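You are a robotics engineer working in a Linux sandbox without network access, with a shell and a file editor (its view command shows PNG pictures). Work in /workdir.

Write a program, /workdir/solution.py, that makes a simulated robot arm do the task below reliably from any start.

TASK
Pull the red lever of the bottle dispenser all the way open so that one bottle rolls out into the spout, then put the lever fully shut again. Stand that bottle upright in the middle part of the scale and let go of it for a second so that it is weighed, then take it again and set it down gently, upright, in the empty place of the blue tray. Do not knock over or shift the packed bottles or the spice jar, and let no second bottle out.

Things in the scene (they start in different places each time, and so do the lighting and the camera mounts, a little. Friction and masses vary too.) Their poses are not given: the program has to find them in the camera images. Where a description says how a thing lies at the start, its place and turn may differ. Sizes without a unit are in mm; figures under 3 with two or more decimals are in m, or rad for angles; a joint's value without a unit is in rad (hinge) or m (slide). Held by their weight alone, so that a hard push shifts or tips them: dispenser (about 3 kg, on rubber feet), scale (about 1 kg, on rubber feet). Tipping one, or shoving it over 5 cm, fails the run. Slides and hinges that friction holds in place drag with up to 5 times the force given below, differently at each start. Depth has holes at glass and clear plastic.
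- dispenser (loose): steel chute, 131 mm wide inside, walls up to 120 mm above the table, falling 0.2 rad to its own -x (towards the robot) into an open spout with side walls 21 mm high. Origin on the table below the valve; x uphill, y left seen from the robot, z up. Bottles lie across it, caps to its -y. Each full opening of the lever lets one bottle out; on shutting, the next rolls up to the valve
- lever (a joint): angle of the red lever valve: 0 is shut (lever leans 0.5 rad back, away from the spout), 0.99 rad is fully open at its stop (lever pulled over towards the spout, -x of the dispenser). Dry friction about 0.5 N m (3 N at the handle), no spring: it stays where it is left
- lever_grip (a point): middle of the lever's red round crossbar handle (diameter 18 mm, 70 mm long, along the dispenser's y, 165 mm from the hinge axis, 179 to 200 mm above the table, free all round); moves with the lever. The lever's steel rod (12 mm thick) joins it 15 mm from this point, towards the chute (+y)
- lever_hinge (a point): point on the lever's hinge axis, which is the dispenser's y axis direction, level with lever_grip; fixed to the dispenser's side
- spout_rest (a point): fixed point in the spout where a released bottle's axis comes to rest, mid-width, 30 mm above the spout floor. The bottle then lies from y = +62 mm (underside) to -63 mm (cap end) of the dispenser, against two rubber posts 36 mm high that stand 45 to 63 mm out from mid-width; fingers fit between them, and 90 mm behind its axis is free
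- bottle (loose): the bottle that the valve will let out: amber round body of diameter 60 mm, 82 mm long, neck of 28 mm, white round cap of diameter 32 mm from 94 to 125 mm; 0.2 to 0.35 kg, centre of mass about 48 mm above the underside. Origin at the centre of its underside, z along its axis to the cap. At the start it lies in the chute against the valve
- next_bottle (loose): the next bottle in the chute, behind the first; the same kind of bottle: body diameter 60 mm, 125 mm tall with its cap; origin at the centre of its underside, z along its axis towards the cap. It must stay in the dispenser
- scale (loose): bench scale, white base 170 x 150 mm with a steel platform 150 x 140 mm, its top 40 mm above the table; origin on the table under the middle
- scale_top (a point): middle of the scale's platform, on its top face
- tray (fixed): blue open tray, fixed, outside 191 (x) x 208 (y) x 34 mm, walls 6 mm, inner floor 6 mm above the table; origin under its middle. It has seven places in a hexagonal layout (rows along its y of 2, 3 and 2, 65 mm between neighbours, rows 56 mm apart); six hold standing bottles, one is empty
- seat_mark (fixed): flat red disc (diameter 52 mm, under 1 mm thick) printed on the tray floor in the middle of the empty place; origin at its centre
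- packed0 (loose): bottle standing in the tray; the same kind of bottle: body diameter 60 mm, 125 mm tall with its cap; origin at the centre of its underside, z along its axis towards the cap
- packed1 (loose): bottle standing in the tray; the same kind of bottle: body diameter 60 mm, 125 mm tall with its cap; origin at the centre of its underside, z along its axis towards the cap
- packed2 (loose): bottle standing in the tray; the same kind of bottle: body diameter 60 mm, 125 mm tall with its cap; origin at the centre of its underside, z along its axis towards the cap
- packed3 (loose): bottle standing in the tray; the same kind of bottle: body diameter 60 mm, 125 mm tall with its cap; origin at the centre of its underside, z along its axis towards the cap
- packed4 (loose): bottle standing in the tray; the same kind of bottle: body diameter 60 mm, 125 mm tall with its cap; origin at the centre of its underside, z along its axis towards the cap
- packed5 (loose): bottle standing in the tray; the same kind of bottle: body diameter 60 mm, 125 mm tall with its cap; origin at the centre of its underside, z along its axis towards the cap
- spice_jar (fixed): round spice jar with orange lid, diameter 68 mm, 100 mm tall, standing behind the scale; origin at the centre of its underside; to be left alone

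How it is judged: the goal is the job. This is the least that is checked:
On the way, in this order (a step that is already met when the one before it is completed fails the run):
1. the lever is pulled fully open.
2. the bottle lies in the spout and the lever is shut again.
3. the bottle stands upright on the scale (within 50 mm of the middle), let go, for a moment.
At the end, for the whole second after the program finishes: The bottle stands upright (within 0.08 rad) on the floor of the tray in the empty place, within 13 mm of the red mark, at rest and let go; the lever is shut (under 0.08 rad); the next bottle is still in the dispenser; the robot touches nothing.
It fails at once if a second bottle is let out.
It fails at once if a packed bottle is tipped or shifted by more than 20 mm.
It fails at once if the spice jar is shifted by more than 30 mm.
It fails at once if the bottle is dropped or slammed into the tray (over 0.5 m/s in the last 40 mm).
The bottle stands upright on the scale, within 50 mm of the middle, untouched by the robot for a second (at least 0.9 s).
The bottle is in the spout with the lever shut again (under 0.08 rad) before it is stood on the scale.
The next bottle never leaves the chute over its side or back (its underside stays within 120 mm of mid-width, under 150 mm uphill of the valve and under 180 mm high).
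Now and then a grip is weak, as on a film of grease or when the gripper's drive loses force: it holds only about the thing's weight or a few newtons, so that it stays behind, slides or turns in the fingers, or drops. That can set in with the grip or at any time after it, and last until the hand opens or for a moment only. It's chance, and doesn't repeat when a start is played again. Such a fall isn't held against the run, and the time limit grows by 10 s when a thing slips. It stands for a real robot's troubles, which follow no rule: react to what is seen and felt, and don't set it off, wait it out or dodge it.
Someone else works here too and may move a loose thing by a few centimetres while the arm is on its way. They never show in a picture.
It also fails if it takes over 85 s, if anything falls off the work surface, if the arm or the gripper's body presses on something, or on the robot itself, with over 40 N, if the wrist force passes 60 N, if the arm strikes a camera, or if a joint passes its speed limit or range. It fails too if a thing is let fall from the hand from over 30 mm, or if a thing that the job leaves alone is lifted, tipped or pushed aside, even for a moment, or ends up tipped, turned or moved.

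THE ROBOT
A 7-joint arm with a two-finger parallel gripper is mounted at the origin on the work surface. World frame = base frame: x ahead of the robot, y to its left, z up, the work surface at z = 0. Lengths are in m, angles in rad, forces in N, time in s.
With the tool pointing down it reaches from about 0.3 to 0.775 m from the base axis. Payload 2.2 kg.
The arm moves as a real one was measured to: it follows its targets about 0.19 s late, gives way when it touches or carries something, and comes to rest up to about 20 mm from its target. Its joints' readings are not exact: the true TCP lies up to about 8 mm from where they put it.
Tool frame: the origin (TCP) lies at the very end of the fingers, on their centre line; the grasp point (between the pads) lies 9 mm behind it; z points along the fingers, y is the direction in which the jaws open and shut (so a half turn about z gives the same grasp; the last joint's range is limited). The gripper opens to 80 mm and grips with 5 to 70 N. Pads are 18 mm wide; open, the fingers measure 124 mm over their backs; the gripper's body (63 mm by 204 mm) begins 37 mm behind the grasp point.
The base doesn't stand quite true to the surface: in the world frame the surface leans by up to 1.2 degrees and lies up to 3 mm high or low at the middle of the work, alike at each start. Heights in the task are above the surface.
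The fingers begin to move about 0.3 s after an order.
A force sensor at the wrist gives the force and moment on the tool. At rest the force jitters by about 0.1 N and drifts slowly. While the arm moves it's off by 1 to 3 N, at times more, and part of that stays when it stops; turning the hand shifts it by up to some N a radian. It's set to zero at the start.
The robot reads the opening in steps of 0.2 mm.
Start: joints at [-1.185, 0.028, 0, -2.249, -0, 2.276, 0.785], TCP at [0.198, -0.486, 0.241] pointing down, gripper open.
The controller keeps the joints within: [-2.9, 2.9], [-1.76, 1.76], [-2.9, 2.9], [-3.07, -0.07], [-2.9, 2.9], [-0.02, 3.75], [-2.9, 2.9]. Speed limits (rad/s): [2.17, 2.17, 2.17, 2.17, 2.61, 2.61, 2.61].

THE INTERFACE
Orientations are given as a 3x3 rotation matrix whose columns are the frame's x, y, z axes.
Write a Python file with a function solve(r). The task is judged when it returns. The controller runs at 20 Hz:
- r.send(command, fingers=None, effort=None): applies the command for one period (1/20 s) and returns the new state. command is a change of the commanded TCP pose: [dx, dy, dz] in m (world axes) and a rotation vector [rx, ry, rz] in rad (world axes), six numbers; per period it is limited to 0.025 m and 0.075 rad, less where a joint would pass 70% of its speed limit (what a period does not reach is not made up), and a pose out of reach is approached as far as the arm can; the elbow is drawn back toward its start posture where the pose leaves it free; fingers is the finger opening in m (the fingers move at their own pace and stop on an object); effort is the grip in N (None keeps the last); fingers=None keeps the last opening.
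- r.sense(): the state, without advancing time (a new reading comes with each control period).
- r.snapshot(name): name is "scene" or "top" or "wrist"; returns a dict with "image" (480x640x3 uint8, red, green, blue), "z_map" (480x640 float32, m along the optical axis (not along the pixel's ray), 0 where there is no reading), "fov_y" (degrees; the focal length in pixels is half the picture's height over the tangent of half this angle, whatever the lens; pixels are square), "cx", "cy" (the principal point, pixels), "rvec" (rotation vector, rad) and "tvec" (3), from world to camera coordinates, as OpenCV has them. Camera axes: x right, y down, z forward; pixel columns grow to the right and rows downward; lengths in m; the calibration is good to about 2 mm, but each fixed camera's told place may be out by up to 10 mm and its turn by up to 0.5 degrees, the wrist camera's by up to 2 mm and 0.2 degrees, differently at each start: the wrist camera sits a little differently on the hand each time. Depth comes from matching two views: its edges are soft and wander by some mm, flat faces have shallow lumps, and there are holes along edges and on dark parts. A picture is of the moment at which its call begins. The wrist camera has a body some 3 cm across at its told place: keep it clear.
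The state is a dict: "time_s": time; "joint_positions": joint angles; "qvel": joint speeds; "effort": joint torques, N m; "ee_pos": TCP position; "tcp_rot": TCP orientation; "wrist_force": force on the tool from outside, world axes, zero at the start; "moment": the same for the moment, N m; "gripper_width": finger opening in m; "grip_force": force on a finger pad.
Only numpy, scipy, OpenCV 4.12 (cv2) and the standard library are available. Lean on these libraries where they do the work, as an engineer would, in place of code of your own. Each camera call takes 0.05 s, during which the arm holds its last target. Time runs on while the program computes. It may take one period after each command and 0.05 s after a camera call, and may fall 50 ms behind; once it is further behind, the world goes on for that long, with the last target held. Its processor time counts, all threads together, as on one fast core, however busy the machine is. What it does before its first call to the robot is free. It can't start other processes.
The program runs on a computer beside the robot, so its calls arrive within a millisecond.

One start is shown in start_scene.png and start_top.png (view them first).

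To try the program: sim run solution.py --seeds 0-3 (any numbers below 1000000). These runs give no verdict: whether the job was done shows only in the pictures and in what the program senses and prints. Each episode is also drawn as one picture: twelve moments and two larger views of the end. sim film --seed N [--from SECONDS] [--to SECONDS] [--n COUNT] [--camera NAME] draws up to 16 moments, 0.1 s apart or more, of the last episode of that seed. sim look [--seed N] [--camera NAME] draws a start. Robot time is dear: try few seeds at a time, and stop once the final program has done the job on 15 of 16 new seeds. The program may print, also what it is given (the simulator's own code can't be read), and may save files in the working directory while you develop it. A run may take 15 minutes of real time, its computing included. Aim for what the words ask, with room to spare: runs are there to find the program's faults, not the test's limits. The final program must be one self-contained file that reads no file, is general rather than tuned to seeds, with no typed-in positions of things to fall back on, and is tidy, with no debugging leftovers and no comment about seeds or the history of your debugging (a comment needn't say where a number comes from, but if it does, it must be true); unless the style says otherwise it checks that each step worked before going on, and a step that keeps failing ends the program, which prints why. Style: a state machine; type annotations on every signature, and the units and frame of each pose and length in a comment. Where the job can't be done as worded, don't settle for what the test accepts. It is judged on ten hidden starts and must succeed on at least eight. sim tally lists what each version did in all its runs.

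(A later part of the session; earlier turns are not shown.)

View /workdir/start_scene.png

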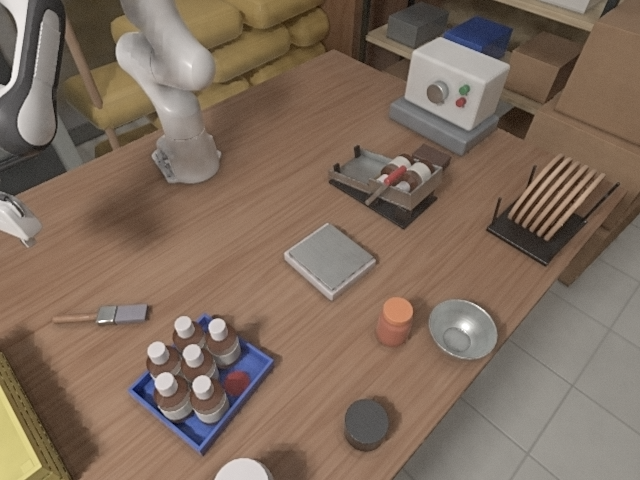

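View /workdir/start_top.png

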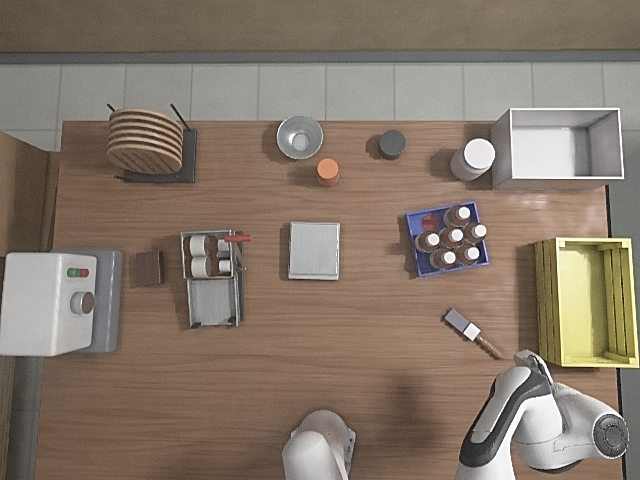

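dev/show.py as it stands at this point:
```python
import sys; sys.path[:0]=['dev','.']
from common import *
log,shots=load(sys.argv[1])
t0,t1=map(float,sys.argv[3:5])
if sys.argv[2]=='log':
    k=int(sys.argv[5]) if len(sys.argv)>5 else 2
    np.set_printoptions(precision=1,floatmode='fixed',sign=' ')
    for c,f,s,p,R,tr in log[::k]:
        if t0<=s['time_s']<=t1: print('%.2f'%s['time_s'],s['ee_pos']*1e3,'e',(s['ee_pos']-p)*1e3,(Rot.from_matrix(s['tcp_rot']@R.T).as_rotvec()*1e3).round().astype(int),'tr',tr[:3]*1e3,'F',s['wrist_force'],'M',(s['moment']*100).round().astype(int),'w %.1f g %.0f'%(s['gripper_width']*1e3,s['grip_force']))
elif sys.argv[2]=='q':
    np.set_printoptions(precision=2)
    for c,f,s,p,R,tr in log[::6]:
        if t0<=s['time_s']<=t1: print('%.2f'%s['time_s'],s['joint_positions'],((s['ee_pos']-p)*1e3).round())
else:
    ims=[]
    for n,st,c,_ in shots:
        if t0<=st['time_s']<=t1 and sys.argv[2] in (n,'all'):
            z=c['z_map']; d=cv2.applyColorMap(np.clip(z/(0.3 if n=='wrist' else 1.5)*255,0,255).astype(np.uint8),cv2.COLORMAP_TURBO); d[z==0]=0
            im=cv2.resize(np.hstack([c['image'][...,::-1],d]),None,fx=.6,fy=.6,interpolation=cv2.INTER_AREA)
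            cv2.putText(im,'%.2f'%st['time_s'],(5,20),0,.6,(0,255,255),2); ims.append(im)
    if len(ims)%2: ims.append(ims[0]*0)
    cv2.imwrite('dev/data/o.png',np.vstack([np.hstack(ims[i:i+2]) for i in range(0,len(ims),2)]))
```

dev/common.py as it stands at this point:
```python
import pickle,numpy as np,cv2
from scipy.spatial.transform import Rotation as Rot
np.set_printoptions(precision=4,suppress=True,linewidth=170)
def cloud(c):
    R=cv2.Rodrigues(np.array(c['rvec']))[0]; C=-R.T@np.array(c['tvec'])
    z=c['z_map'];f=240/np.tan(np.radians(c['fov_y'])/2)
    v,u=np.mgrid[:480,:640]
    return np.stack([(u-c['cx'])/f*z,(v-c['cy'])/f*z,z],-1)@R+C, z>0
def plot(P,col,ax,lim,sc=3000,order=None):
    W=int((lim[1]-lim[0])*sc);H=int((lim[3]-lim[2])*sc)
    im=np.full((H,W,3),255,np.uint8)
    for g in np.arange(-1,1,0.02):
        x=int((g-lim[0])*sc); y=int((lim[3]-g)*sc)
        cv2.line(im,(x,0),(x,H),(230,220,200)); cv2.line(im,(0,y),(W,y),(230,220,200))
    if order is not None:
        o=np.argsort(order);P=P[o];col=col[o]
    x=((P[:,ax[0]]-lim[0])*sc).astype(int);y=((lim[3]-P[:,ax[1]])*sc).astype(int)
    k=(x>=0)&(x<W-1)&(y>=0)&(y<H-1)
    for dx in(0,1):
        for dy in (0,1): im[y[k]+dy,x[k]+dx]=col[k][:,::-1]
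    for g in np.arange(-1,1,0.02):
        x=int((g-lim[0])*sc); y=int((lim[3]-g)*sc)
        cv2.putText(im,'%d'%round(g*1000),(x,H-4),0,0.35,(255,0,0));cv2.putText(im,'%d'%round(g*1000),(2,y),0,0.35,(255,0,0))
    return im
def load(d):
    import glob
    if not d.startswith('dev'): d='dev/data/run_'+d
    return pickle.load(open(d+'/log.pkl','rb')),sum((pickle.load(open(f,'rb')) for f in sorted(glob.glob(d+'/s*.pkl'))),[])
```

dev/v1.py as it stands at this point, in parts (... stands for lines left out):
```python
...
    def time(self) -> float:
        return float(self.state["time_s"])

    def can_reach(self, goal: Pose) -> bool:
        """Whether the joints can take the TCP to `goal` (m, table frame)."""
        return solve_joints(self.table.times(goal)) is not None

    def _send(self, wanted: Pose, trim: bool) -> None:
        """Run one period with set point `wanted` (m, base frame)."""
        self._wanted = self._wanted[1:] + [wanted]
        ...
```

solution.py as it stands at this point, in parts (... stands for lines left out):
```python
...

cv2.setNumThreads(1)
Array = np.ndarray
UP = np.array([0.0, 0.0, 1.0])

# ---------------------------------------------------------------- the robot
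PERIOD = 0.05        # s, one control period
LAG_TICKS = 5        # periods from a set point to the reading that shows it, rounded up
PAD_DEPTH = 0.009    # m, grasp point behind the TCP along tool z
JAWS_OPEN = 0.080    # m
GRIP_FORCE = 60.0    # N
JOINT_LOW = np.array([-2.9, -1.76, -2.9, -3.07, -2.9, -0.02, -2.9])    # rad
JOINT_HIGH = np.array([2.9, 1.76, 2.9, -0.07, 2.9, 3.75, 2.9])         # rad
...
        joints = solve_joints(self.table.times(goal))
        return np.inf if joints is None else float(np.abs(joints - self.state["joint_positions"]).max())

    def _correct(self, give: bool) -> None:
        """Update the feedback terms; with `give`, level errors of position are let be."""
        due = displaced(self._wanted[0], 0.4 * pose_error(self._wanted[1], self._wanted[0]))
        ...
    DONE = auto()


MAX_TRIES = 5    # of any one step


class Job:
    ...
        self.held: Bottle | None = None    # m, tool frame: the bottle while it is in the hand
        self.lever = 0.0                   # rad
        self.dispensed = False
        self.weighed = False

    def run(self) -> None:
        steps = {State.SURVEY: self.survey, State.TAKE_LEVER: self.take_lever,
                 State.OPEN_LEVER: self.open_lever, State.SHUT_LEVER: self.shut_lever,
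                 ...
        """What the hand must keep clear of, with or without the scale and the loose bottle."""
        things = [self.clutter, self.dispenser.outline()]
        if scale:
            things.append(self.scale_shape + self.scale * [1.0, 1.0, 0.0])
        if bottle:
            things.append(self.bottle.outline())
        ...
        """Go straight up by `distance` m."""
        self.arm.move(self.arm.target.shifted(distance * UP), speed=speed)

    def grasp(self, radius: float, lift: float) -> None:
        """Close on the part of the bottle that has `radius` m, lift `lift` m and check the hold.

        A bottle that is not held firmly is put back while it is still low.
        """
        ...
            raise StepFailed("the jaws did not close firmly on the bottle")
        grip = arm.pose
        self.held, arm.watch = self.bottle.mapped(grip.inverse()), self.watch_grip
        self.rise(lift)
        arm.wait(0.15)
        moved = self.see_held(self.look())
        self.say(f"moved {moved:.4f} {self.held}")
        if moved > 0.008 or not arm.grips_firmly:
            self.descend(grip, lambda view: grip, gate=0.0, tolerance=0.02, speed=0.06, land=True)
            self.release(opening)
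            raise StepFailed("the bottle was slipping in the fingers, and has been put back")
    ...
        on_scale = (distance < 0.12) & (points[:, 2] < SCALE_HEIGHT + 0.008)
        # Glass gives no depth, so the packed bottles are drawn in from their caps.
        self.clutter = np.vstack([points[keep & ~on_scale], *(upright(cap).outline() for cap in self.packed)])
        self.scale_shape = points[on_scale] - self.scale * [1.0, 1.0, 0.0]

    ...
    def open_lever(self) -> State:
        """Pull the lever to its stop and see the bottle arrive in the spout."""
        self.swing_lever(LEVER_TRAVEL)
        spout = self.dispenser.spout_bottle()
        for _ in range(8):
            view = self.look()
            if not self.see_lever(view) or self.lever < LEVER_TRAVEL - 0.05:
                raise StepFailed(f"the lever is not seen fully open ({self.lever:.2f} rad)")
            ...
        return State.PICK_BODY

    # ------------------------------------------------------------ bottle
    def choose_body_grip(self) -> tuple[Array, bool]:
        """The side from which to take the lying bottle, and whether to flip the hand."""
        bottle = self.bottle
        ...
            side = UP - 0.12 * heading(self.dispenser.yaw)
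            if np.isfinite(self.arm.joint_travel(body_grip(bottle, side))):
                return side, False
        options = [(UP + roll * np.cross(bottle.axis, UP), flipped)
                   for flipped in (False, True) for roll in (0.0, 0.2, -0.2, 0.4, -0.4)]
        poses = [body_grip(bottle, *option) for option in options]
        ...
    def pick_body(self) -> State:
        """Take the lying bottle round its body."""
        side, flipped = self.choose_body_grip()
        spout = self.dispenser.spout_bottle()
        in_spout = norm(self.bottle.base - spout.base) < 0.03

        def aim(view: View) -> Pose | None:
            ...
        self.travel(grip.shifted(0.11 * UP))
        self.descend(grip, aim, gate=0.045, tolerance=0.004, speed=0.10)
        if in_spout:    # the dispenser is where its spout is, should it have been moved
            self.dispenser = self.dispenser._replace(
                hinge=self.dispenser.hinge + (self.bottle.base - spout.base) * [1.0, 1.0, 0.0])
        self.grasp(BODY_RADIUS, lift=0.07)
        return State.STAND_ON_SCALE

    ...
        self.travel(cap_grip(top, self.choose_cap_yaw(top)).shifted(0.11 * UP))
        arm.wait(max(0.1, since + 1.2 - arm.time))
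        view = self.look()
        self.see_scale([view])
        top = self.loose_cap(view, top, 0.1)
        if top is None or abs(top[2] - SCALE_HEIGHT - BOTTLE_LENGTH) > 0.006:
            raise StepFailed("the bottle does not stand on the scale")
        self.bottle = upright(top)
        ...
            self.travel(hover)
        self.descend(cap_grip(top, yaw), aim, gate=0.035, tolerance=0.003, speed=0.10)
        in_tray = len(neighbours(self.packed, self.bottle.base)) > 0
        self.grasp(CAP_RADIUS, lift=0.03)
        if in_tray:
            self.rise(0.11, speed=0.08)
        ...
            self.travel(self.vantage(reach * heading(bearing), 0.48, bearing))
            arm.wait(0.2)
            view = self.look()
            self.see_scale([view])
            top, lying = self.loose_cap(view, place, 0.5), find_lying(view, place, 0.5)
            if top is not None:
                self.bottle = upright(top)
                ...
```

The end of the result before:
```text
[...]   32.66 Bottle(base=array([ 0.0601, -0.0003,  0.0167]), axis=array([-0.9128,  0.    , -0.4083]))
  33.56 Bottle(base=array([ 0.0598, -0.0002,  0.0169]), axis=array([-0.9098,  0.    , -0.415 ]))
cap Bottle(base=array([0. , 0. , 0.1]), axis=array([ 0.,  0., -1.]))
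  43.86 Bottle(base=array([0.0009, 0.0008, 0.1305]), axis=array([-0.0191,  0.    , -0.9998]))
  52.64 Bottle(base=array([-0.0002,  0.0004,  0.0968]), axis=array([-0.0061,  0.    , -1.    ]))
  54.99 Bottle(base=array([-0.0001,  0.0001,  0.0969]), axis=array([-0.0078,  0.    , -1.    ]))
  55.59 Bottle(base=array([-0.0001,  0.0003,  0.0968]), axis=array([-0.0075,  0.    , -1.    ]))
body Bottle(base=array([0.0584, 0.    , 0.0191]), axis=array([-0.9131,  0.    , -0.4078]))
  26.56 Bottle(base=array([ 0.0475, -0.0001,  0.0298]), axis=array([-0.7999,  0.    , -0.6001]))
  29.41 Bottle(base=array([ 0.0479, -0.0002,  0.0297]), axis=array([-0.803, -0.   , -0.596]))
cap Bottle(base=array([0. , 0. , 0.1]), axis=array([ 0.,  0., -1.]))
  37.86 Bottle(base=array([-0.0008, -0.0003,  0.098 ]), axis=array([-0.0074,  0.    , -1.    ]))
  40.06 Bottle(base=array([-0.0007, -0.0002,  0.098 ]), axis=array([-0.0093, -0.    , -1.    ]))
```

```bash
cd /workdir; python3 dev/show.py 1554389 log 24.3 27 2 | cut -c1-160; python3 dev/show.py 1554389 wrist 23.6 26.6
```

View /workdir/dev/data/o.png

```text
24.31 [ 412.1  297.5   95.9] e [  0.4   0.5  12.2] [ 0  3  0] tr [ 7.0  1.6 -2.2] F [-0.2 -0.6  0.3] M [-61  21   0] w 80.0 g 0
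24.41 [ 412.3  297.3   90.2] e [  0.4   0.5  16.5] [ 1  3  1] tr [ 6.8  1.4 -2.0] F [ 0.3  0.4  0.5] M [-58  18  -2] w 80.0 g 0
24.56 [ 411.1  296.8   80.0] e [-0.7  0.3 16.3] [ 1 -1  5] tr [ 6.8  1.3 -2.1] F [-0.1  0.3  0.6] M [-61  22  -1] w 80.0 g 0
24.66 [ 410.6  296.3   72.3] e [-1.2  0.0 17.4] [ 0  0  4] tr [ 7.0  1.4 -3.3] F [ 0.7  0.3  0.8] M [-62  22  -1] w 80.0 g 0
24.76 [ 410.7  296.4   63.5] e [-1.2  0.1 13.7] [ 2  0  2] tr [ 7.4  1.5 -4.1] F [ 0.4  0.6  0.7] M [-63  23   0] w 80.0 g 0
24.91 [ 412.0  296.3   50.3] e [ 0.4 -0.1  3.3] [ 0  2  2] tr [ 7.6  1.6 -4.5] F [ 0.7  0.9 -0.9] M [-65  23   1] w 80.0 g 0
25.01 [ 413.1  296.5   44.8] e [ 1.4  0.1 -0.8] [-2  4  0] tr [ 7.5  1.5 -3.9] F [ 0.4  0.4 -0.6] M [-63  21  -1] w 80.0 g 0
25.11 [ 413.6  296.9   42.3] e [ 1.9  0.6 -3.3] [-1  3 -1] tr [ 7.0  1.4 -2.5] F [ 0.2 -0.1 -0.5] M [-63  21   1] w 80.0 g 0
25.21 [ 413.8  297.1   42.4] e [ 2.2  0.8 -3.3] [-1  1 -1] tr [ 6.4  1.1 -1.2] F [ 0.5  0.3 -0.1] M [-62  21  -1] w 80.0 g 0
25.31 [ 413.9  297.5   42.5] e [ 2.2  1.1 -3.1] [-1  0 -1] tr [ 5.7  0.8 -0.2] F [ 0.1 -0.1  0.1] M [-62  22  -1] w 80.0 g 0
25.41 [ 413.7  297.7   42.6] e [ 2.0  1.4 -3.1] [-1  0  0] tr [ 5.1  0.4  0.8] F [ 0.5 -0.0  0.0] M [-59  21  -1] w 73.7 g 0
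25.51 [ 413.6  297.9   42.6] e [ 2.0  1.6 -3.1] [-1  0  0] tr [ 4.4 -0.1  1.8] F [ 0.0  0.1  0.4] M [-62  23  -2] w 64.4 g 0
25.61 [ 413.5  298.0   42.6] e [ 1.9  1.6 -3.1] [-1  0  0] tr [ 3.8 -0.6  2.8] F [-0.3 -0.1 -1.1] M [-78  35   7] w 59.2 g 60
25.71 [ 413.5  298.0   42.6] e [ 1.9  1.7 -3.0] [ 0  0  0] tr [ 3.2 -1.1  3.7] F [-0.2  0.2 -1.3] M [-75  31   3] w 59.2 g 60
25.81 [ 413.5  298.0   42.6] e [ 1.9  1.6 -7.5] [ 0  1  0] tr [ 2.6 -1.6  4.7] F [-0.2  0.4 -1.5] M [-76  32   3] w 59.2 g 60
25.91 [ 413.6  298.0   42.9] e [  2.1   1.4 -17.8] [ 0  0  0] tr [ 1.9 -2.1  5.7] F [ 0.0  0.4 -3.1] M [-91  30  -1] w 59.2 g 60
26.01 [ 414.1  297.9   45.2] e [  2.7   1.1 -30.5] [-2 -3  7] tr [ 1.3 -2.6  7.0] F [ 0.0 -0.2 -4.0] M [-98  33   1] w 59.2 g 60
26.11 [ 415.7  298.1   53.0] e [  4.4   1.0 -37.6] [-8 -5 11] tr [ 0.9 -2.9  8.1] F [ 1.7 -0.3 -5.4] M [-96  36   3] w 59.2 g 60
26.21 [ 419.0  298.2   68.0] e [  7.9   0.8 -36.7] [-14 -10   4] tr [ 0.9 -2.9  8.1] F [ 1.1  0.4 -3.8] M [-92  32   0] w 59.2 g 60
26.31 [ 422.0  298.0   87.3] e [ 10.9   0.5 -25.9] [-15 -20  -4] tr [-1.6 -3.5 11.2] F [ 0.4  1.4 -2.0] M [-90  23  -6] w 59.2 g 60
26.41 [ 420.4  298.1  105.6] e [  9.4   0.6 -10.0] [ -5 -22  -4] tr [-4.7 -4.3 12.8] F [-0.4  0.7 -3.2] M [-80  23  -3] w 59.2 g 60
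26.51 [ 415.1  296.7  118.2] e [ 4.1 -0.8  2.5] [  5 -16  -1] tr [-7.1 -4.8 12.7] F [ 0.7  0.5 -1.6] M [-81  27  -1] w 59.2 g 60
26.91 [ 403.4  290.4  119.2] e [-8.2 -5.9  3.4] [-6 -5  7] tr [-6.8 -3.9 11.1] F [ 0.1 -0.3 -2.7] M [-92  29  -1] w 59.2 g 60
```

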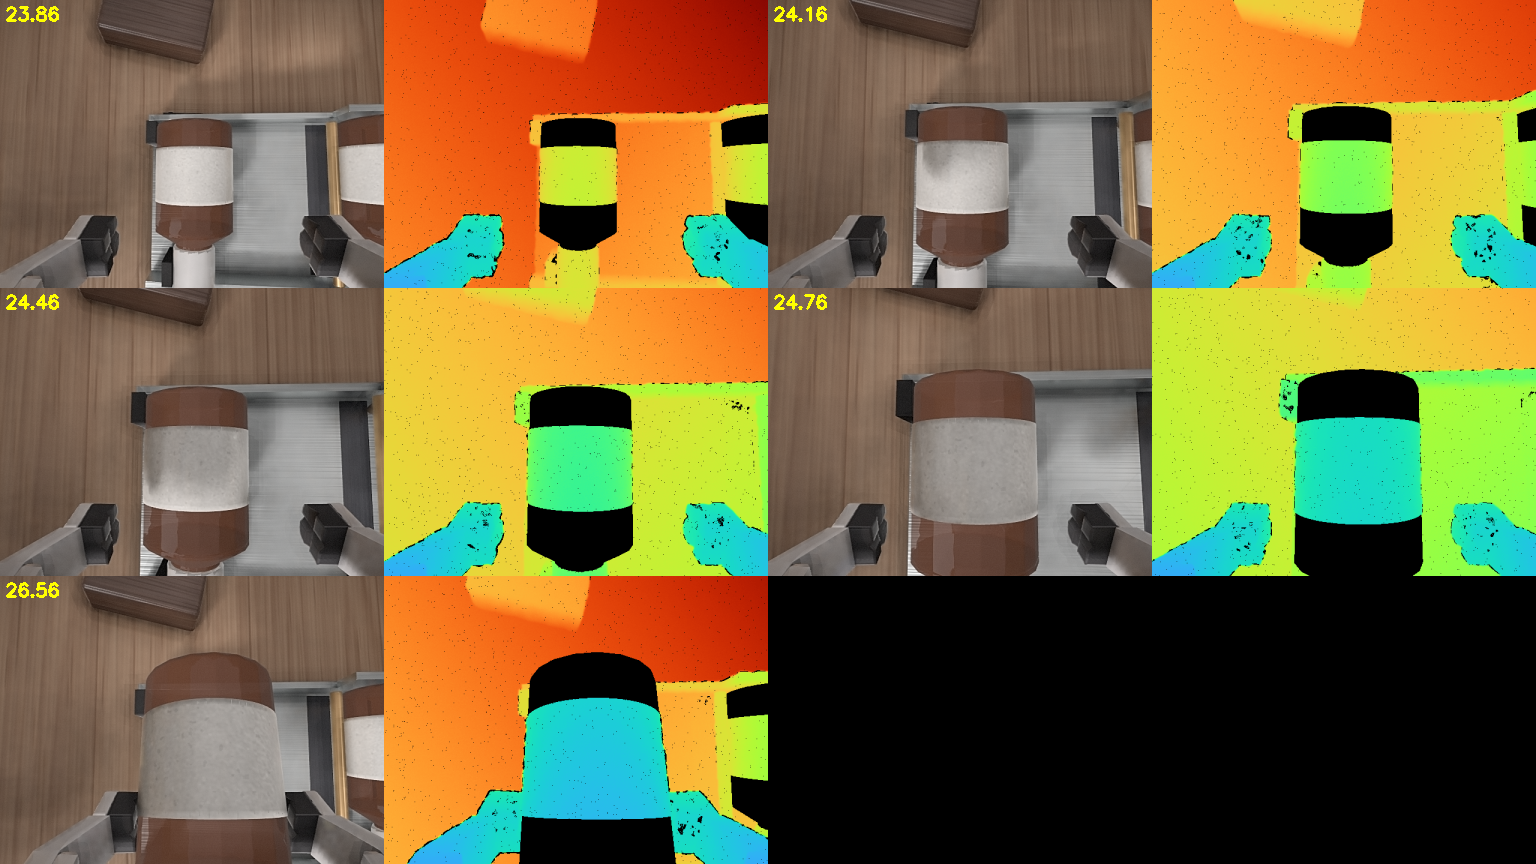

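```bash
cd /workdir; cat > dev/t6.py <<'EOF'
import sys,glob; sys.path[:0]=['dev','.']
from common import *; import solution as s
b=s.Bottle(np.zeros(3),s.UP); nom=b.mapped(s.body_grip(b,np.array([1.,0,0])).inverse())
for run in sorted(glob.glob('dev/data/run_*[0-9]')):
    log,shots=load(run)
    for n,st,c,T in shots:
        if n=='wrist' and .057<st['gripper_width']<.0598 and st['ee_pos'][2]>.08:
            T=s.Pose(*T); tool=T.inverse().times(s.Pose(st['ee_pos'],st['tcp_rot'])); t=st['time_s']
            F=[l[2]['wrist_force'][2] for l in log if t-1<l[2]['time_s']<t]
            print(run[-7:],'%.1f'%t,s.track_held(s.View(c,T,False),tool,st['gripper_width'],nom),'minFz %.1f'%min(F)); break
EOF
python3 dev/t6.py
```

```text
1502076 18.1 Bottle(base=array([ 0.0589, -0.0006,  0.0185]), axis=array([-0.9045,  0.    , -0.4264])) minFz -6.1
1502198 18.2 Bottle(base=array([ 0.0605, -0.0013,  0.0158]), axis=array([-0.913 ,  0.    , -0.4079])) minFz -5.4
1502290 18.1 Bottle(base=array([0.0586, 0.0001, 0.0166]), axis=array([-0.9107,  0.    , -0.413 ])) minFz -5.6
1504396 18.2 Bottle(base=array([ 0.0587, -0.0015,  0.0177]), axis=array([-0.9114,  0.    , -0.4114])) minFz -4.8
1521129 18.3 Bottle(base=array([0.0562, 0.0006, 0.0205]), axis=array([-0.8922,  0.    , -0.4517])) minFz -5.2
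1535411 17.8 Bottle(base=array([ 0.0584, -0.0015,  0.0157]), axis=array([-0.9121, -0.    , -0.4099])) minFz -4.2
1546751 17.9 Bottle(base=array([ 0.0619, -0.0004,  0.0145]), axis=array([-0.9131,  0.    , -0.4078])) minFz -4.3
1554389 26.6 Bottle(base=array([ 0.0475, -0.0001,  0.0298]), axis=array([-0.7999,  0.    , -0.6001])) minFz -5.4
1576771 20.0 Bottle(base=array([ 0.0718, -0.0006,  0.012 ]), axis=array([-0.9343,  0.    , -0.3564])) minFz -3.5
1586374 17.4 Bottle(base=array([0.0433, 0.0003, 0.0386]), axis=array([-0.6928,  0.    , -0.7211])) minFz -4.0
```

```bash
cd /workdir; python3 - <<'EOF'
exec(open('/workdir/dev/ed.py').read())
rep("GRIP_FORCE = 60.0 ","GRIP_FORCE = 70.0 ")
rep('''    def grasp(self, radius: float, lift: float) -> None:
        """Close on the part of the bottle that has `radius` m, lift `lift` m and check the hold.
''','''    def grasp(self, radius: float, lift: Array) -> None:
        """Close on the bottle where it has `radius` m, move by `lift` (m, table axes), check the hold.
''')
rep("        self.rise(lift)\n","        arm.move(arm.target.shifted(lift), speed=0.13)\n")
rep("        if moved > 0.008 or not arm.grips_firmly:\n","        if (moved > 0.008 or not arm.grips_firmly) and self.regrips < MAX_REGRIPS:\n            self.regrips += 1\n")
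rep("MAX_TRIES = 5    # of any one step","MAX_TRIES = 5      # of any one step\nMAX_REGRIPS = 2    # after these, a bottle that has shifted in the fingers is carried as it is")
rep("        self.weighed = False\n","        self.weighed = False\n        self.regrips = 0\n")
rep("        self.grasp(BODY_RADIUS, lift=0.07)","        # Lifting a little towards the cap keeps the underside from dragging on the spout's wall.\n        self.grasp(BODY_RADIUS, 0.07 * UP + 0.012 * self.bottle.axis)")
rep("self.grasp(CAP_RADIUS, lift=0.03)","self.grasp(CAP_RADIUS, 0.03 * UP)")
swap("    def choose_body_grip(","        options = [(UP + roll",'''    def in_spout(self) -> bool:
        middle = BOTTLE_LENGTH / 2
        return norm(self.bottle.point(middle) - self.dispenser.spout_bottle().point(middle)) < 0.04

    def choose_body_grip(self) -> tuple[Array, bool]:
        """The side (table axes) from which to take the lying bottle, and whether to flip the hand."""
        bottle = self.bottle
        if self.in_spout():
            # Leaning downhill keeps the gripper's body off the valve.
            side = UP - 0.12 * heading(self.dispenser.yaw)
            for flipped in (False, True):
                if self.arm.can_reach(body_grip(bottle, side, flipped)):
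                    return side, flipped
''')
rep('''        spout = self.dispenser.spout_bottle()
        in_spout = norm(self.bottle.base - spout.base) < 0.03
''','''        in_spout = self.in_spout()
''')
rep('''            self.dispenser = self.dispenser._replace(
                hinge=self.dispenser.hinge + (self.bottle.base - spout.base) * [1.0, 1.0, 0.0])
''','''            shift = self.bottle.point(BODY_GRIP) - self.dispenser.spout_bottle().point(BODY_GRIP)
            self.dispenser = Dispenser(self.dispenser.hinge + shift * LEVEL, self.dispenser.yaw)
''')
s=s.replace("* [1.0, 1.0, 0.0]","* LEVEL")
rep("UP = np.array([0.0, 0.0, 1.0])\n","UP = np.array([0.0, 0.0, 1.0])\nLEVEL = np.array([1.0, 1.0, 0.0])    # as a factor, drops the height\n")
rep('''    def _correct(''','''    def can_reach(self, goal: Pose) -> bool:
        """Whether the joints can take the TCP to `goal` (m, table frame)."""
        return bool(np.isfinite(self.joint_travel(goal)))

    def _correct(''')
import re
s=re.sub(r"np\.isfinite\(self\.arm\.joint_travel\((.*)\)\)( for pose in ends\)|):",r"self.arm.can_reach(\1)\2:",s)
rep("            self.see_scale([view])\n            top, lying","            self.see_scale([view])\n            self.see_lever(view)\n            top, lying")
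save()
EOF
cat solution.py
```

```text
"""Dispense one bottle, weigh it, and stand it in the empty place of the tray.

Units: m, rad, N and s throughout. Frames:
  base   the robot's world frame, in which it reports poses and takes commands.
  table  the base frame levelled on the work surface as the wrist camera last saw it:
         x ahead, y left, z the height above the surface. The job is planned in it.
  tool   origin at the TCP, z along the fingers, y across the jaws, the camera on +x.
"""
from __future__ import annotations

from collections import Counter
from enum import Enum, auto
from typing import Any, Callable, Iterator, NamedTuple

import cv2
import numpy as np
from scipy.ndimage import uniform_filter1d
from scipy.optimize import least_squares
from scipy.spatial import cKDTree
from scipy.spatial.transform import Rotation

cv2.setNumThreads(1)
Array = np.ndarray
UP = np.array([0.0, 0.0, 1.0])
LEVEL = np.array([1.0, 1.0, 0.0])    # as a factor, drops the height

# ---------------------------------------------------------------- the robot
PERIOD = 0.05        # s, one control period
LAG_TICKS = 5        # periods from a set point to the reading that shows it, rounded up
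PAD_DEPTH = 0.009    # m, grasp point behind the TCP along tool z
JAWS_OPEN = 0.080    # m
GRIP_FORCE = 70.0    # N
JOINT_LOW = np.array([-2.9, -1.76, -2.9, -3.07, -2.9, -0.02, -2.9])    # rad
JOINT_HIGH = np.array([2.9, 1.76, 2.9, -0.07, 2.9, 3.75, 2.9])         # rad
JOINT_SPEED = 0.58 * np.array([2.17] * 4 + [2.61] * 3)                 # rad/s, used for pacing
TURN_SPEED = 1.35    # rad/s, fastest turn of the tool
# Modified Denavit-Hartenberg rows: a (m), d (m), alpha (rad).
LINKS = ((0.0, 0.333, 0.0), (0.0, 0.0, -np.pi / 2), (0.0, 0.316, np.pi / 2),
         (0.0825, 0.0, np.pi / 2), (-0.0825, 0.384, -np.pi / 2), (0.0, 0.0, np.pi / 2),
         (0.088, 0.2192, np.pi / 2))
# Spheres that cover fingers, gripper body, camera and wrist: x, y, z, radius (m, tool frame).
HAND = np.array([(0.0, y, z, 0.014) for y in (-0.05, 0.05) for z in (-0.012, -0.035)]
                + [(0.0, y, z, 0.033) for y in (-0.072, -0.036, 0.0, 0.036, 0.072)
                   for z in (-0.075, -0.095)]
                + [(0.070, -0.009, -0.092, 0.025)]
                + [(0.0, 0.0, z, 0.058) for z in (-0.15, -0.19, -0.23, -0.27)])
FINGER_SPHERES = 4   # the first rows of HAND

# ---------------------------------------------------------------- the things
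BODY_RADIUS = 0.030      # m
CAP_RADIUS = 0.016       # m
BOTTLE_LENGTH = 0.125    # m; the next four are m along the axis from the underside
CAP_START = 0.094
LABEL_MIDDLE = 0.041
BODY_GRIP = 0.064
CAP_GRIP = 0.109
BOTTLE_SPHERES = ((0.02, 0.036), (0.06, 0.036), (0.11, 0.022))   # m along the axis, m radius
BODY_TILT = 0.42         # rad by which the hand leans towards the cap in the body grip
LEVER_RADIUS = 0.165     # m, hinge to handle
LEVER_LEAN = 0.5         # rad back from upright when shut
LEVER_TRAVEL = 0.99      # rad, shut to fully open
HINGE_HEIGHT = 0.0345    # m above the surface
HANDLE_RADIUS = 0.009    # m
SPOUT_REST = np.array([-0.131, 0.109, 0.020])   # m from the hinge point, dispenser axes
SCALE_HEIGHT = 0.040     # m, platform above the surface
TRAY_FLOOR = 0.006       # m above the surface
MARK_RADIUS = 0.026      # m
TRAY_PITCH = 0.065       # m between neighbouring places


class StepFailed(Exception):
    """A step did not achieve its aim; the message says why."""


# ================================================================ geometry
class Pose(NamedTuple):
    """A rigid frame given in a parent frame."""
    p: Array    # m, origin
    R: Array    # 3x3, the frame's axes as columns

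    def apply(self, points: Array) -> Array:
        """Map points (m) from this frame to the parent frame."""
        return points @ self.R.T + self.p

    def times(self, other: Pose) -> Pose:
        return Pose(self.apply(other.p), self.R @ other.R)

    def inverse(self) -> Pose:
        return Pose(-self.R.T @ self.p, self.R.T)

    def shifted(self, offset: Array) -> Pose:
        """The same frame moved by offset (m, parent axes)."""
        return Pose(self.p + offset, self.R)

    def at_height(self, z: float) -> Pose:
        """The same frame with its origin at height z (m, parent frame)."""
        return Pose(np.array([self.p[0], self.p[1], z]), self.R)


BASE = Pose(np.zeros(3), np.eye(3))


class Bottle(NamedTuple):
    """Where a bottle is, in the table frame unless said otherwise."""
    base: Array    # m, centre of the underside
    axis: Array    # unit vector towards the cap

    def point(self, along: float) -> Array:
        """The point of the axis that lies `along` m from the underside."""
        return self.base + along * self.axis

    def outline(self) -> Array:
        """Points (m) round the body, the shoulder and the cap's top."""
        angles = np.arange(12) * np.pi / 6
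        ring = np.column_stack([np.cos(angles), np.sin(angles)]) @ np.linalg.svd(self.axis[None])[2][1:]
        rings = ((0.0, BODY_RADIUS), (0.04, BODY_RADIUS), (0.082, BODY_RADIUS), (BOTTLE_LENGTH, CAP_RADIUS))
        return np.vstack([self.point(along) + radius * ring for along, radius in rings])

    def mapped(self, frame: Pose) -> Bottle:
        """The bottle, given in `frame`, expressed in that frame's parent."""
        return Bottle(frame.apply(self.base), frame.R @ self.axis)


def upright(top: Array) -> Bottle:
    """The standing bottle whose cap has its top at `top` (m, table frame)."""
    return Bottle(top - BOTTLE_LENGTH * UP, UP)


def norm(vector: Array) -> float:
    return float(np.linalg.norm(vector))


def unit(vector: Array) -> Array:
    return vector / norm(vector)


def heading(yaw: float) -> Array:
    """Level unit vector at `yaw` rad from x."""
    return np.array([np.cos(yaw), np.sin(yaw), 0.0])


def rotation(rotvec: Array) -> Array:
    """Rotation matrix of a rotation vector (rad)."""
    return cv2.Rodrigues(np.asarray(rotvec, float))[0]


def swing(start: Array, end: Array) -> Array:
    """The smallest rotation that takes unit vector `start` to `end`."""
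    return Rotation.align_vectors([end], [start])[0].as_matrix()


def pose_error(goal: Pose, pose: Pose) -> Array:
    """Shift (m) and rotation vector (rad), in parent axes, that take `pose` to `goal`."""
    return np.r_[goal.p - pose.p, Rotation.from_matrix(goal.R @ pose.R.T).as_rotvec()]


def displaced(pose: Pose, twist: Array) -> Pose:
    """`pose` moved by a shift (m) and a rotation vector (rad) in parent axes."""
    return Pose(pose.p + twist[:3], rotation(twist[3:]) @ pose.R)


def tool_down(yaw: float) -> Array:
    """Tool orientation pointing down, with the camera's side at `yaw` rad (table frame)."""
    side = heading(yaw)
    return np.column_stack([side, np.cross(-UP, side), -UP])


def body_grip(bottle: Bottle, side: Array, flipped: bool = False) -> Pose:
    """TCP pose (m, table frame) that holds the bottle's body from direction `side`.

    The hand leans towards the cap, so that it stays above the table once the bottle stands.
    The camera is on the underside's side, or on the cap's if `flipped`.
    """
    side = unit(side - bottle.axis * (side @ bottle.axis))
    z = -np.cos(BODY_TILT) * side - np.sin(BODY_TILT) * bottle.axis
    x = (np.sin(BODY_TILT) * side - np.cos(BODY_TILT) * bottle.axis) * (-1.0 if flipped else 1.0)
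    tcp = bottle.point(BODY_GRIP) + (PAD_DEPTH - 0.002) * z
    return Pose(tcp, np.column_stack([x, np.cross(z, x), z]))


def cap_grip(top: Array, yaw: float) -> Pose:
    """TCP pose (m, table frame) that holds the cap whose top is at `top` from above."""
    return Pose(top - (BOTTLE_LENGTH - CAP_GRIP + PAD_DEPTH) * UP, tool_down(yaw))


def standing_pose(held: Bottle, spot: Array, yaw: float) -> Pose:
    """TCP pose (m, table frame) that stands `held` (tool frame) on `spot`.

    `yaw` (rad) turns the hand about the bottle, as in tool_down.
    """
    jaws = unit(np.array([0.0, 1.0, 0.0]) - held.axis[1] * held.axis)
    level = tool_down(yaw)[:, 1]
    R = (np.column_stack([level, UP, np.cross(level, UP)])
         @ np.array([jaws, held.axis, np.cross(jaws, held.axis)]))
    return Pose(spot - R @ held.base, R)


def backed_off(grip: Pose) -> Pose:
    """The TCP pose `grip` (m, table frame) drawn back a little along the fingers, and raised."""
    return grip.shifted(0.005 * UP - 0.025 * grip.R[:, 2])


class Dispenser(NamedTuple):
    """The dispenser's place in the table frame."""
    hinge: Array    # m, point of the hinge axis level with the handle's middle
    yaw: float      # rad, direction of uphill

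    @staticmethod
    def from_handle(middle: Array, yaw: float, angle: float) -> Dispenser:
        """The dispenser whose handle is at `middle` (m, table frame), `angle` rad open."""
        return Dispenser(middle - Dispenser(np.zeros(3), yaw).handle(angle), yaw)

    @property
    def frame(self) -> Pose:
        return Pose(self.hinge, rotation(self.yaw * UP))

    def handle(self, angle: float) -> Array:
        """Middle of the handle (m, table frame) with the lever `angle` rad open."""
        lean = LEVER_LEAN - angle
        return self.hinge + LEVER_RADIUS * (np.sin(lean) * heading(self.yaw) + np.cos(lean) * UP)

    def angle_at(self, point: Array) -> float:
        """Lever angle (rad) at which the handle is as far uphill as `point` (m, table frame)."""
        uphill = (point - self.hinge) @ heading(self.yaw)
        return float(LEVER_LEAN - np.arcsin(np.clip(uphill / LEVER_RADIUS, -1.0, 1.0)))

    def spout_bottle(self) -> Bottle:
        """Where a bottle that has been let out comes to rest."""
        axis = -self.frame.R[:, 1]
        return Bottle(self.frame.apply(SPOUT_REST) - BOTTLE_LENGTH / 2 * axis, axis)

    def outline(self) -> Array:
        """Points (m, table frame) on top of the spout, the chute and the shut lever."""
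        x, y = np.mgrid[-0.165:0.116:0.01, 0.035:0.18:0.01].reshape(2, -1)
        z = np.where(x < -0.03, 0.03, 0.09)
        tip = self.frame.inverse().apply(self.handle(0.0)) + HANDLE_RADIUS * UP
        rod = np.linspace(0.0, 1.0, 18)[:, None] * tip + [0.0, 0.009, 0.0]
        bar = tip + np.linspace(-0.035, 0.035, 8)[:, None] * [0.0, 1.0, 0.0]
        return self.frame.apply(np.vstack([np.column_stack([x, y, z]), rod, bar]))


# ================================================================ arm model
def forward(joints: Array) -> tuple[Pose, Array]:
    """TCP pose (m, base frame) and 6x7 Jacobian for joint angles in rad."""
    frame, frames = np.eye(4), []
    for (a, d, alpha), angle in zip(LINKS, joints):
        ca, sa, c, s = np.cos(alpha), np.sin(alpha), np.cos(angle), np.sin(angle)
        frame = frame @ np.array([[c, -s, 0.0, a], [s * ca, c * ca, -sa, -d * sa],
                                  [s * sa, c * sa, ca, d * ca], [0.0, 0.0, 0.0, 1.0]])
        frames.append(frame[:3])
    axes, origins = np.array(frames)[:, :, 2], np.array(frames)[:, :, 3]
    tcp = Pose(frame[:3, 3], frame[:3, :3] @ rotation(-np.pi / 4 * UP))
    return tcp, np.vstack([np.cross(axes, tcp.p - origins).T, axes.T])


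def step_joints(joints: Array, goal: Pose, elbow_pull: float) -> Array:
    """One damped inverse-kinematics step towards `goal` (m, base frame), as joint angles."""
    pose, jacobian = forward(joints)
    inverse = jacobian.T @ np.linalg.inv(jacobian @ jacobian.T + 1e-4 * np.eye(6))
    pull = -elbow_pull * joints[2] * np.eye(7)[2]
    step = pull + inverse @ (pose_error(goal, pose) - jacobian @ pull)
    return joints + step / max(1.0, np.abs(step).max() / 0.5)


def solve_joints(goal: Pose) -> Array | None:
    """Elbow-up joint angles (rad) for `goal` (m, base frame); None if near or past a limit."""
    bearing = np.arctan2(goal.p[1], goal.p[0])
    sideways = goal.R[:, 2] @ heading(bearing + np.pi / 2)
    joints = np.array([bearing, 0.4, 0.0, -2.1, 1.8 * sideways, 2.3, 0.0])
    spin = forward(joints)[0].R.T @ goal.R[:, 0]
    joints[6] = np.arctan2(spin[1], spin[0])
    for _ in range(14):
        joints = step_joints(joints, goal, 0.5)
    joints[6] = (joints[6] + np.pi) % (2 * np.pi) - np.pi
    reached = norm(pose_error(goal, forward(joints)[0])) < 0.02
    free = np.all((joints > JOINT_LOW + 0.12) & (joints < JOINT_HIGH - 0.12))
    return joints if reached and free and joints[3] < -0.7 else None


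def plan_path(start: Pose, joints: Array, goals: list[Pose], speed: float) -> list[Pose]:
    """TCP poses (m, base frame), one a period, through `goals` at up to `speed` m/s.

    The TCP runs straight from goal to goal with the corners rounded. A large turn follows
    the joints' own shortest way, which keeps them off their limits.
    """
    poses, times = [start], [0.0]
    for goal in goals:
        origin, first = poses[-1], joints
        twist = pose_error(goal, origin)
        last = solve_joints(goal) if norm(twist[3:]) > 0.6 else None
        count = int(max(norm(twist[:3]) / 0.03, norm(twist[3:]) / 0.1)) + 1
        for share in np.arange(1, count + 1) / count:
            pose = displaced(origin, share * twist)
            if last is not None and share < 1.0:
                pose = Pose(pose.p, forward(first + share * (last - first))[0].R)
            step, before = pose_error(pose, poses[-1]), joints
            joints = step_joints(step_joints(joints, pose, 0.03), pose, 0.03)
            joint_time = np.max(np.abs(joints - before) / JOINT_SPEED)
            times.append(times[-1] + max(norm(step[:3]) / speed, norm(step[3:]) / TURN_SPEED,
                                         joint_time, 1e-3))
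            poses.append(pose)
    turns = Rotation.from_matrix([pose.R for pose in poses]).as_quat()
    turns[1:] *= np.cumprod(np.sign(np.sum(turns[1:] * turns[:-1], axis=1)))[:, None]
    columns = np.column_stack([[pose.p for pose in poses], turns]).T
    ramp = 1 if speed < 0.06 else 2 if speed < 0.16 else 4
    ticks = np.arange(1 - ramp, np.ceil(times[-1] / PERIOD) + ramp + 1) * PERIOD
    rows = np.column_stack([np.interp(ticks, times, column) for column in columns])
    rows = uniform_filter1d(rows, 2 * ramp + 1, axis=0, mode="nearest")
    return [Pose(p, R) for p, R in zip(rows[:, :3], Rotation.from_quat(rows[:, 3:]).as_matrix())]


class Arm:
    """Moves the TCP in the table frame, with feedback against joint friction and sag."""

    def __init__(self, robot: Any) -> None:
        self.robot = robot
        self.state: dict[str, Any] = robot.sense()
        self.table = BASE                                # m, table frame in the base frame
        self.watch: Callable[[], None] | None = None     # called after every period
        self._sent = self._measured()                    # m, base frame: commanded pose
        self._wanted = [self._sent] * (LAG_TICKS + 1)    # m, base frame: recent set points
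        self._trim = np.zeros(6)                         # m and rad, base axes: integral term
        self._push = np.zeros(6)                         # m and rad, base axes: proportional term
        self._jaws = JAWS_OPEN                           # m, ordered opening
< truncated lines 325-1084 >
...peed=0.11)
        arm.set_jaws(2 * HANDLE_RADIUS + 0.005)
        if not self.see_lever(self.look()) or norm(self.lever_pose(self.lever).p - arm.pose.p) > 0.01:
            raise StepFailed("the handle is not between the fingers")
        return State.SHUT_LEVER if self.dispensed else State.OPEN_LEVER

    def swing_lever(self, end: float) -> None:
        """Push the handle along its arc until the lever is felt to meet its stop at `end` rad."""
        arm, dispenser = self.arm, self.dispenser
        sense = 1.0 if end > LEVER_LEAN else -1.0
        against = sense * heading(dispenser.yaw)    # the way the handle pushes back
        rest, start = arm.force @ against, self.lever
        angle, rate, drags = dispenser.angle_at(arm.target.p), 0.0, [0.0]
        for _ in range(160):
            self.lever = dispenser.angle_at(arm.pose.p + (arm.width / 2 - HANDLE_RADIUS) * against)
            left, load = sense * (end - self.lever), arm.force @ against - rest
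            if left > 0.05:
                drags.append(load)
            elif load > max(max(drags[-4:]), 3.0) + 3.0 or left < -0.04:
                break
            if load > 30.0:
                raise StepFailed("the lever is jammed")
            rate = min(rate + 0.08, np.clip(2.4 * (left - 0.03), 0.12, 0.55))
            angle += sense * rate * PERIOD
            # The turning handle rolls along the pad towards the fingertip.
            ahead = self.lever + sense * rate * 0.19
            depth = 0.016 - 0.8 * HANDLE_RADIUS * abs(ahead - start)
            arm.tick(self.lever_pose(angle).at_height(self.lever_pose(ahead, depth).p[2]), give=True)
        else:
            raise StepFailed("the lever did not reach its stop")
        arm.relax()
        arm.tick(arm.target.shifted(0.002 * against), feedback=False)
        arm.wait(0.15, feedback=False)

    def open_lever(self) -> State:
        """Pull the lever to its stop and see the bottle arrive in the spout."""
        self.swing_lever(LEVER_TRAVEL)
        spout = self.dispenser.spout_bottle()
        for _ in range(8):
            view = self.look()
            if not self.see_lever(view) or self.lever < LEVER_TRAVEL - 0.05:
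                raise StepFailed(f"the lever is not seen fully open ({self.lever:.2f} rad)")
            near = view.points[view.white & view.around(spout.point(CAP_GRIP), 0.04)]
            if on_cap(near, spout).sum() > 300:
                self.dispensed = True
                self.arm.move(self.lever_pose(self.lever).shifted(-0.001 * heading(self.dispenser.yaw)), speed=0.05)
                return State.SHUT_LEVER
            self.arm.wait(0.25, feedback=False)
        raise StepFailed("no bottle has rolled into the spout")

    def shut_lever(self) -> State:
        """Push the lever back to its stop, let go, and see that it is shut."""
        arm = self.arm
        self.swing_lever(0.0)
        arm.order_jaws(JAWS_OPEN)
        arm.wait(0.45, feedback=False)
        self.rise(0.06)
        if not self.see_lever(self.look()) or self.lever > 0.04:
            raise StepFailed(f"the lever is not seen shut ({self.lever:.2f} rad)")
        self.bottle = self.dispenser.spout_bottle()
        return State.PICK_BODY

    # ------------------------------------------------------------ bottle
    def in_spout(self) -> bool:
        middle = BOTTLE_LENGTH / 2
        return norm(self.bottle.point(middle) - self.dispenser.spout_bottle().point(middle)) < 0.04

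    def choose_body_grip(self) -> tuple[Array, bool]:
        """The side (table axes) from which to take the lying bottle, and whether to flip the hand."""
        bottle = self.bottle
        if self.in_spout():
            # Leaning downhill keeps the gripper's body off the valve.
            side = UP - 0.12 * heading(self.dispenser.yaw)
            for flipped in (False, True):
                if self.arm.can_reach(body_grip(bottle, side, flipped)):
                    return side, flipped
        options = [(UP + roll * np.cross(bottle.axis, UP), flipped)
                   for flipped in (False, True) for roll in (0.0, 0.2, -0.2, 0.4, -0.4)]
        poses = [body_grip(bottle, *option) for option in options]
        gaps = self.obstacles().clearance(poses)
        for index in np.argsort(0.0005 * np.arange(len(options)) - np.minimum(gaps, 0.012)):
            ends = (poses[index], poses[index].shifted(0.11 * UP))
            if gaps[index] > -0.006 and all(self.arm.can_reach(pose) for pose in ends):
                return options[index]
        raise StepFailed("the bottle lies where the hand cannot take it")

    def pick_body(self) -> State:
        """Take the lying bottle round its body."""
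        side, flipped = self.choose_body_grip()
        in_spout = self.in_spout()

        def aim(view: View) -> Pose | None:
            seen = find_lying(view, self.bottle.point(LABEL_MIDDLE), 0.07, self.bottle.axis)
            self.bottle = seen or self.bottle
            return seen and body_grip(seen, side, flipped)

        self.arm.order_jaws(JAWS_OPEN)
        grip = body_grip(self.bottle, side, flipped)
        self.travel(grip.shifted(0.11 * UP))
        self.descend(grip, aim, gate=0.045, tolerance=0.004, speed=0.10)
        if in_spout:    # the dispenser is where its spout is, should it have been moved
            shift = self.bottle.point(BODY_GRIP) - self.dispenser.spout_bottle().point(BODY_GRIP)
            self.dispenser = Dispenser(self.dispenser.hinge + shift * LEVEL, self.dispenser.yaw)
        # Lifting a little towards the cap keeps the underside from dragging on the spout's wall.
        self.grasp(BODY_RADIUS, 0.07 * UP + 0.012 * self.bottle.axis)
        return State.STAND_ON_SCALE

    def choose_stand(self) -> tuple[Array, float]:
        """Offset from the scale's middle (m, table axes) and yaw (rad) that give the hand most room."""
        turns = {yaw: self.arm.joint_travel(standing_pose(self.held, self.scale, yaw))
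                 for yaw in np.radians(np.arange(-180, 180, 15))}
        offsets = [np.zeros(3)] + [0.02 * heading(yaw) for yaw in np.arange(8) * np.pi / 4]
        options = [(offset, yaw) for yaw in turns if np.isfinite(turns[yaw]) for offset in offsets]
        poses = [standing_pose(self.held, self.scale + offset, yaw) for offset, yaw in options]
        if not options:
            raise StepFailed("the scale is out of reach")
        obstacles = self.obstacles(scale=False)
        gaps = np.minimum(obstacles.clearance(poses), obstacles.clearance([backed_off(pose) for pose in poses]))
        costs = [0.4 * norm(offset) + 0.003 * turns[yaw] for offset, yaw in options] - np.minimum(gaps, 0.035)
        for index in np.argsort(costs):
            if gaps[index] > 0.003 and self.arm.can_reach(poses[index].shifted(0.12 * UP)):
                return options[index]
        raise StepFailed("there is no room for the hand at the scale")

    def stand_on_scale(self) -> State:
        """Turn the bottle upright, set it on the scale, let go and back away."""
        arm = self.arm
        self.see_scale([self.overview("top"), self.overview("scene")])
        offset, yaw = self.choose_stand()
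        spot = self.scale + offset
        self.travel(standing_pose(self.held, spot, yaw).shifted(0.055 * UP))
        if self.see_scale([self.overview("top"), self.overview("scene")]) > 0.012:
            raise StepFailed("the scale has been moved")

        def aim(view: View) -> Pose:
            if arm.pose.apply(self.held.base)[2] > SCALE_HEIGHT + 0.015:
                self.see_held(view)
            return standing_pose(self.held, spot, yaw)

        goal = self.descend(standing_pose(self.held, spot, yaw), aim,
                            gate=0.015, tolerance=0.008, speed=0.07, land=True)
        self.say(f"landed {1000 * (arm.pose.p - goal.p)}")
        self.release(JAWS_OPEN)
        clear = backed_off(arm.target)
        arm.move(clear, clear.shifted(0.07 * UP), speed=0.15)
        return State.WEIGH

    def choose_cap_yaw(self, top: Array) -> float:
        """Yaw (rad) in which to take the cap at `top` (m, table frame): clear, and ready for the tray."""
        yaws = self.tray_yaw() + np.radians([0, 20, -20, 40, -40, 60, -60, 80, -80, 100, -100])
        poses = [cap_grip(top, yaw) for yaw in yaws]
        gaps = self.obstacles().clearance(poses, HAND[FINGER_SPHERES:])
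        for index in np.argsort(0.0003 * np.arange(len(yaws)) - np.minimum(gaps, 0.015)):
            if gaps[index] > 0.0 and self.arm.can_reach(poses[index]):
                return float(yaws[index])
        raise StepFailed("the bottle stands where the hand cannot take it")

    def tray_yaw(self) -> float:
        """Yaw (rad) at the tray: the camera over a neighbour, with most others in its picture."""
        ways = [unit((cap - self.seat)[:2]) for cap in neighbours(self.packed, self.seat)]
        ways.sort(key=lambda way: -sum(way @ other > 0.3 for other in ways) - 0.3 * way[1])
        for way in ways:
            yaw = float(np.arctan2(way[1], way[0]))
            if self.arm.can_reach(cap_grip(self.seat + BOTTLE_LENGTH * UP, yaw)):
                return yaw
        raise StepFailed("the empty place is out of reach")

    def weigh(self) -> State:
        """Leave the bottle alone for over a second and see that it stands in the scale's middle."""
        arm, since = self.arm, self.arm.time
        top = self.bottle.point(BOTTLE_LENGTH)
        arm.order_jaws(0.06)
        self.travel(cap_grip(top, self.choose_cap_yaw(top)).shifted(0.11 * UP))
        arm.wait(max(0.1, since + 1.2 - arm.time))
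        view = self.look()
        self.see_scale([view])
        top = self.loose_cap(view, top, 0.1)
        if top is None or abs(top[2] - SCALE_HEIGHT - BOTTLE_LENGTH) > 0.006:
            raise StepFailed("the bottle does not stand on the scale")
        self.bottle = upright(top)
        off_middle = norm((top - self.scale)[:2])
        self.weighed = self.weighed or off_middle < 0.04
        self.say(f"the bottle stands {1000 * off_middle:.0f} mm from the scale's middle")
        return State.PICK_CAP

    def pick_cap(self) -> State:
        """Take the standing bottle by its cap."""
        arm, top = self.arm, self.bottle.point(BOTTLE_LENGTH)
        yaw = self.choose_cap_yaw(top)

        def aim(view: View) -> Pose | None:
            seen = self.loose_cap(view, self.bottle.base, 0.07)
            if seen is None:
                return None
            self.bottle = upright(seen)
            return cap_grip(seen, yaw)

        arm.order_jaws(0.052)
        hover = cap_grip(top, yaw).shifted(0.11 * UP)
        if norm(pose_error(hover, arm.target)) > 0.04:
            self.travel(hover)
        self.descend(cap_grip(top, yaw), aim, gate=0.035, tolerance=0.003, speed=0.10)
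        in_tray = len(neighbours(self.packed, self.bottle.base)) > 0
        self.grasp(CAP_RADIUS, 0.03 * UP)
        if in_tray:
            self.rise(0.11, speed=0.08)
        return State.SEAT_IN_TRAY if self.weighed else State.STAND_ON_SCALE

    def seat_in_tray(self) -> State:
        """Lower the bottle between its neighbours, steering by their caps, and let go."""
        arm, yaw = self.arm, self.tray_yaw()

        def aim(view: View) -> Pose | None:
            underside = arm.pose.apply(self.held.base)[2]
            if underside > 0.1:    # lower down the neighbours crowd the view of the label
                self.see_held(view)
            shift = match_shift(self.packed, find_packed(view), 0.02) if underside > 0.025 else None
            return None if shift is None else standing_pose(self.held, self.seat + shift, yaw)

        seated = standing_pose(self.held, self.seat, yaw)
        self.travel(seated.shifted((BOTTLE_LENGTH + 0.035) * UP))
        seated = self.descend(seated, aim, gate=0.095, tolerance=0.0018, speed=0.065, land=True)
        self.say(f"landed {1000 * (arm.pose.p - seated.p)}")
        if arm.pose.p[2] - seated.p[2] > 0.008:
            self.see_held(self.look())
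            short = arm.pose.apply(self.held.base)[2] - TRAY_FLOOR
            if short > 0.008:
                self.rise(BOTTLE_LENGTH + 0.035 - short, speed=0.08)
                raise StepFailed(f"the bottle caught on something {1000 * short:.0f} mm above the floor")
        self.release(0.048)
        self.rise(0.04, speed=0.1)
        return State.CHECK_TRAY

    def check_tray(self) -> State:
        """See that the bottle stands in its place, and how far the packed ones have moved."""
        arm = self.arm
        arm.move(arm.target.at_height(0.3), speed=0.3)
        arm.wait(0.25)
        view = self.look()
        caps = find_packed(view)
        shift, top = match_shift(self.packed, caps, 0.02), self.loose_cap(view, self.seat, 0.03)
        if shift is None or top is None:
            raise StepFailed("the bottle is not seen in its place")
        error = top - shift - self.seat - BOTTLE_LENGTH * UP
        if norm(error[:2]) > 0.008 or abs(error[2]) > 0.003:
            raise StepFailed("the bottle does not stand squarely in its place")
        moves = cKDTree(self.packed[:, :2]).query((caps - shift)[:, :2])[0]
        self.say(f"the bottle stands {1000 * norm(error[:2]):.1f} mm from its place's middle; the packed "
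                 f"bottles in view have moved by up to {1000 * moves[moves < 0.035].max():.1f} mm")
        return State.DONE

    def find_bottle(self) -> State:
        """After a slip or a miss, look for the bottle and go on from how it is found."""
        arm, last = self.arm, self.bottle.point(LABEL_MIDDLE)
        arm.order_jaws(max(arm.width, 0.048))
        self.rise(max(0.03, 0.2 - arm.pose.p[2]), speed=0.2)
        arm.order_jaws(JAWS_OPEN)
        places = sorted([self.dispenser.spout_bottle().base, self.scale, self.seat],
                        key=lambda place: norm((place - last)[:2]))
        for place in [last] + places:
            reach = np.clip(norm(place[:2]), 0.45, 0.6)
            bearing = np.arctan2(place[1], place[0])
            self.travel(self.vantage(reach * heading(bearing), 0.48, bearing))
            arm.wait(0.2)
            view = self.look()
            self.see_scale([view])
            self.see_lever(view)
            top, lying = self.loose_cap(view, place, 0.5), find_lying(view, place, 0.5)
            if top is not None:
                self.bottle = upright(top)
                error = self.bottle.base - self.seat
                if self.weighed and norm(error[:2]) < 0.008 and abs(error[2]) < 0.003:
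                    return State.CHECK_TRAY
                on_scale = abs(self.bottle.base[2] - SCALE_HEIGHT) < 0.006
                return State.WEIGH if on_scale and not self.weighed else State.PICK_CAP
            if lying is not None:
                self.bottle = lying
                return State.PICK_BODY
        raise StepFailed("the bottle is nowhere to be seen")


def solve(r: Any) -> None:
    Job(r).run()
```

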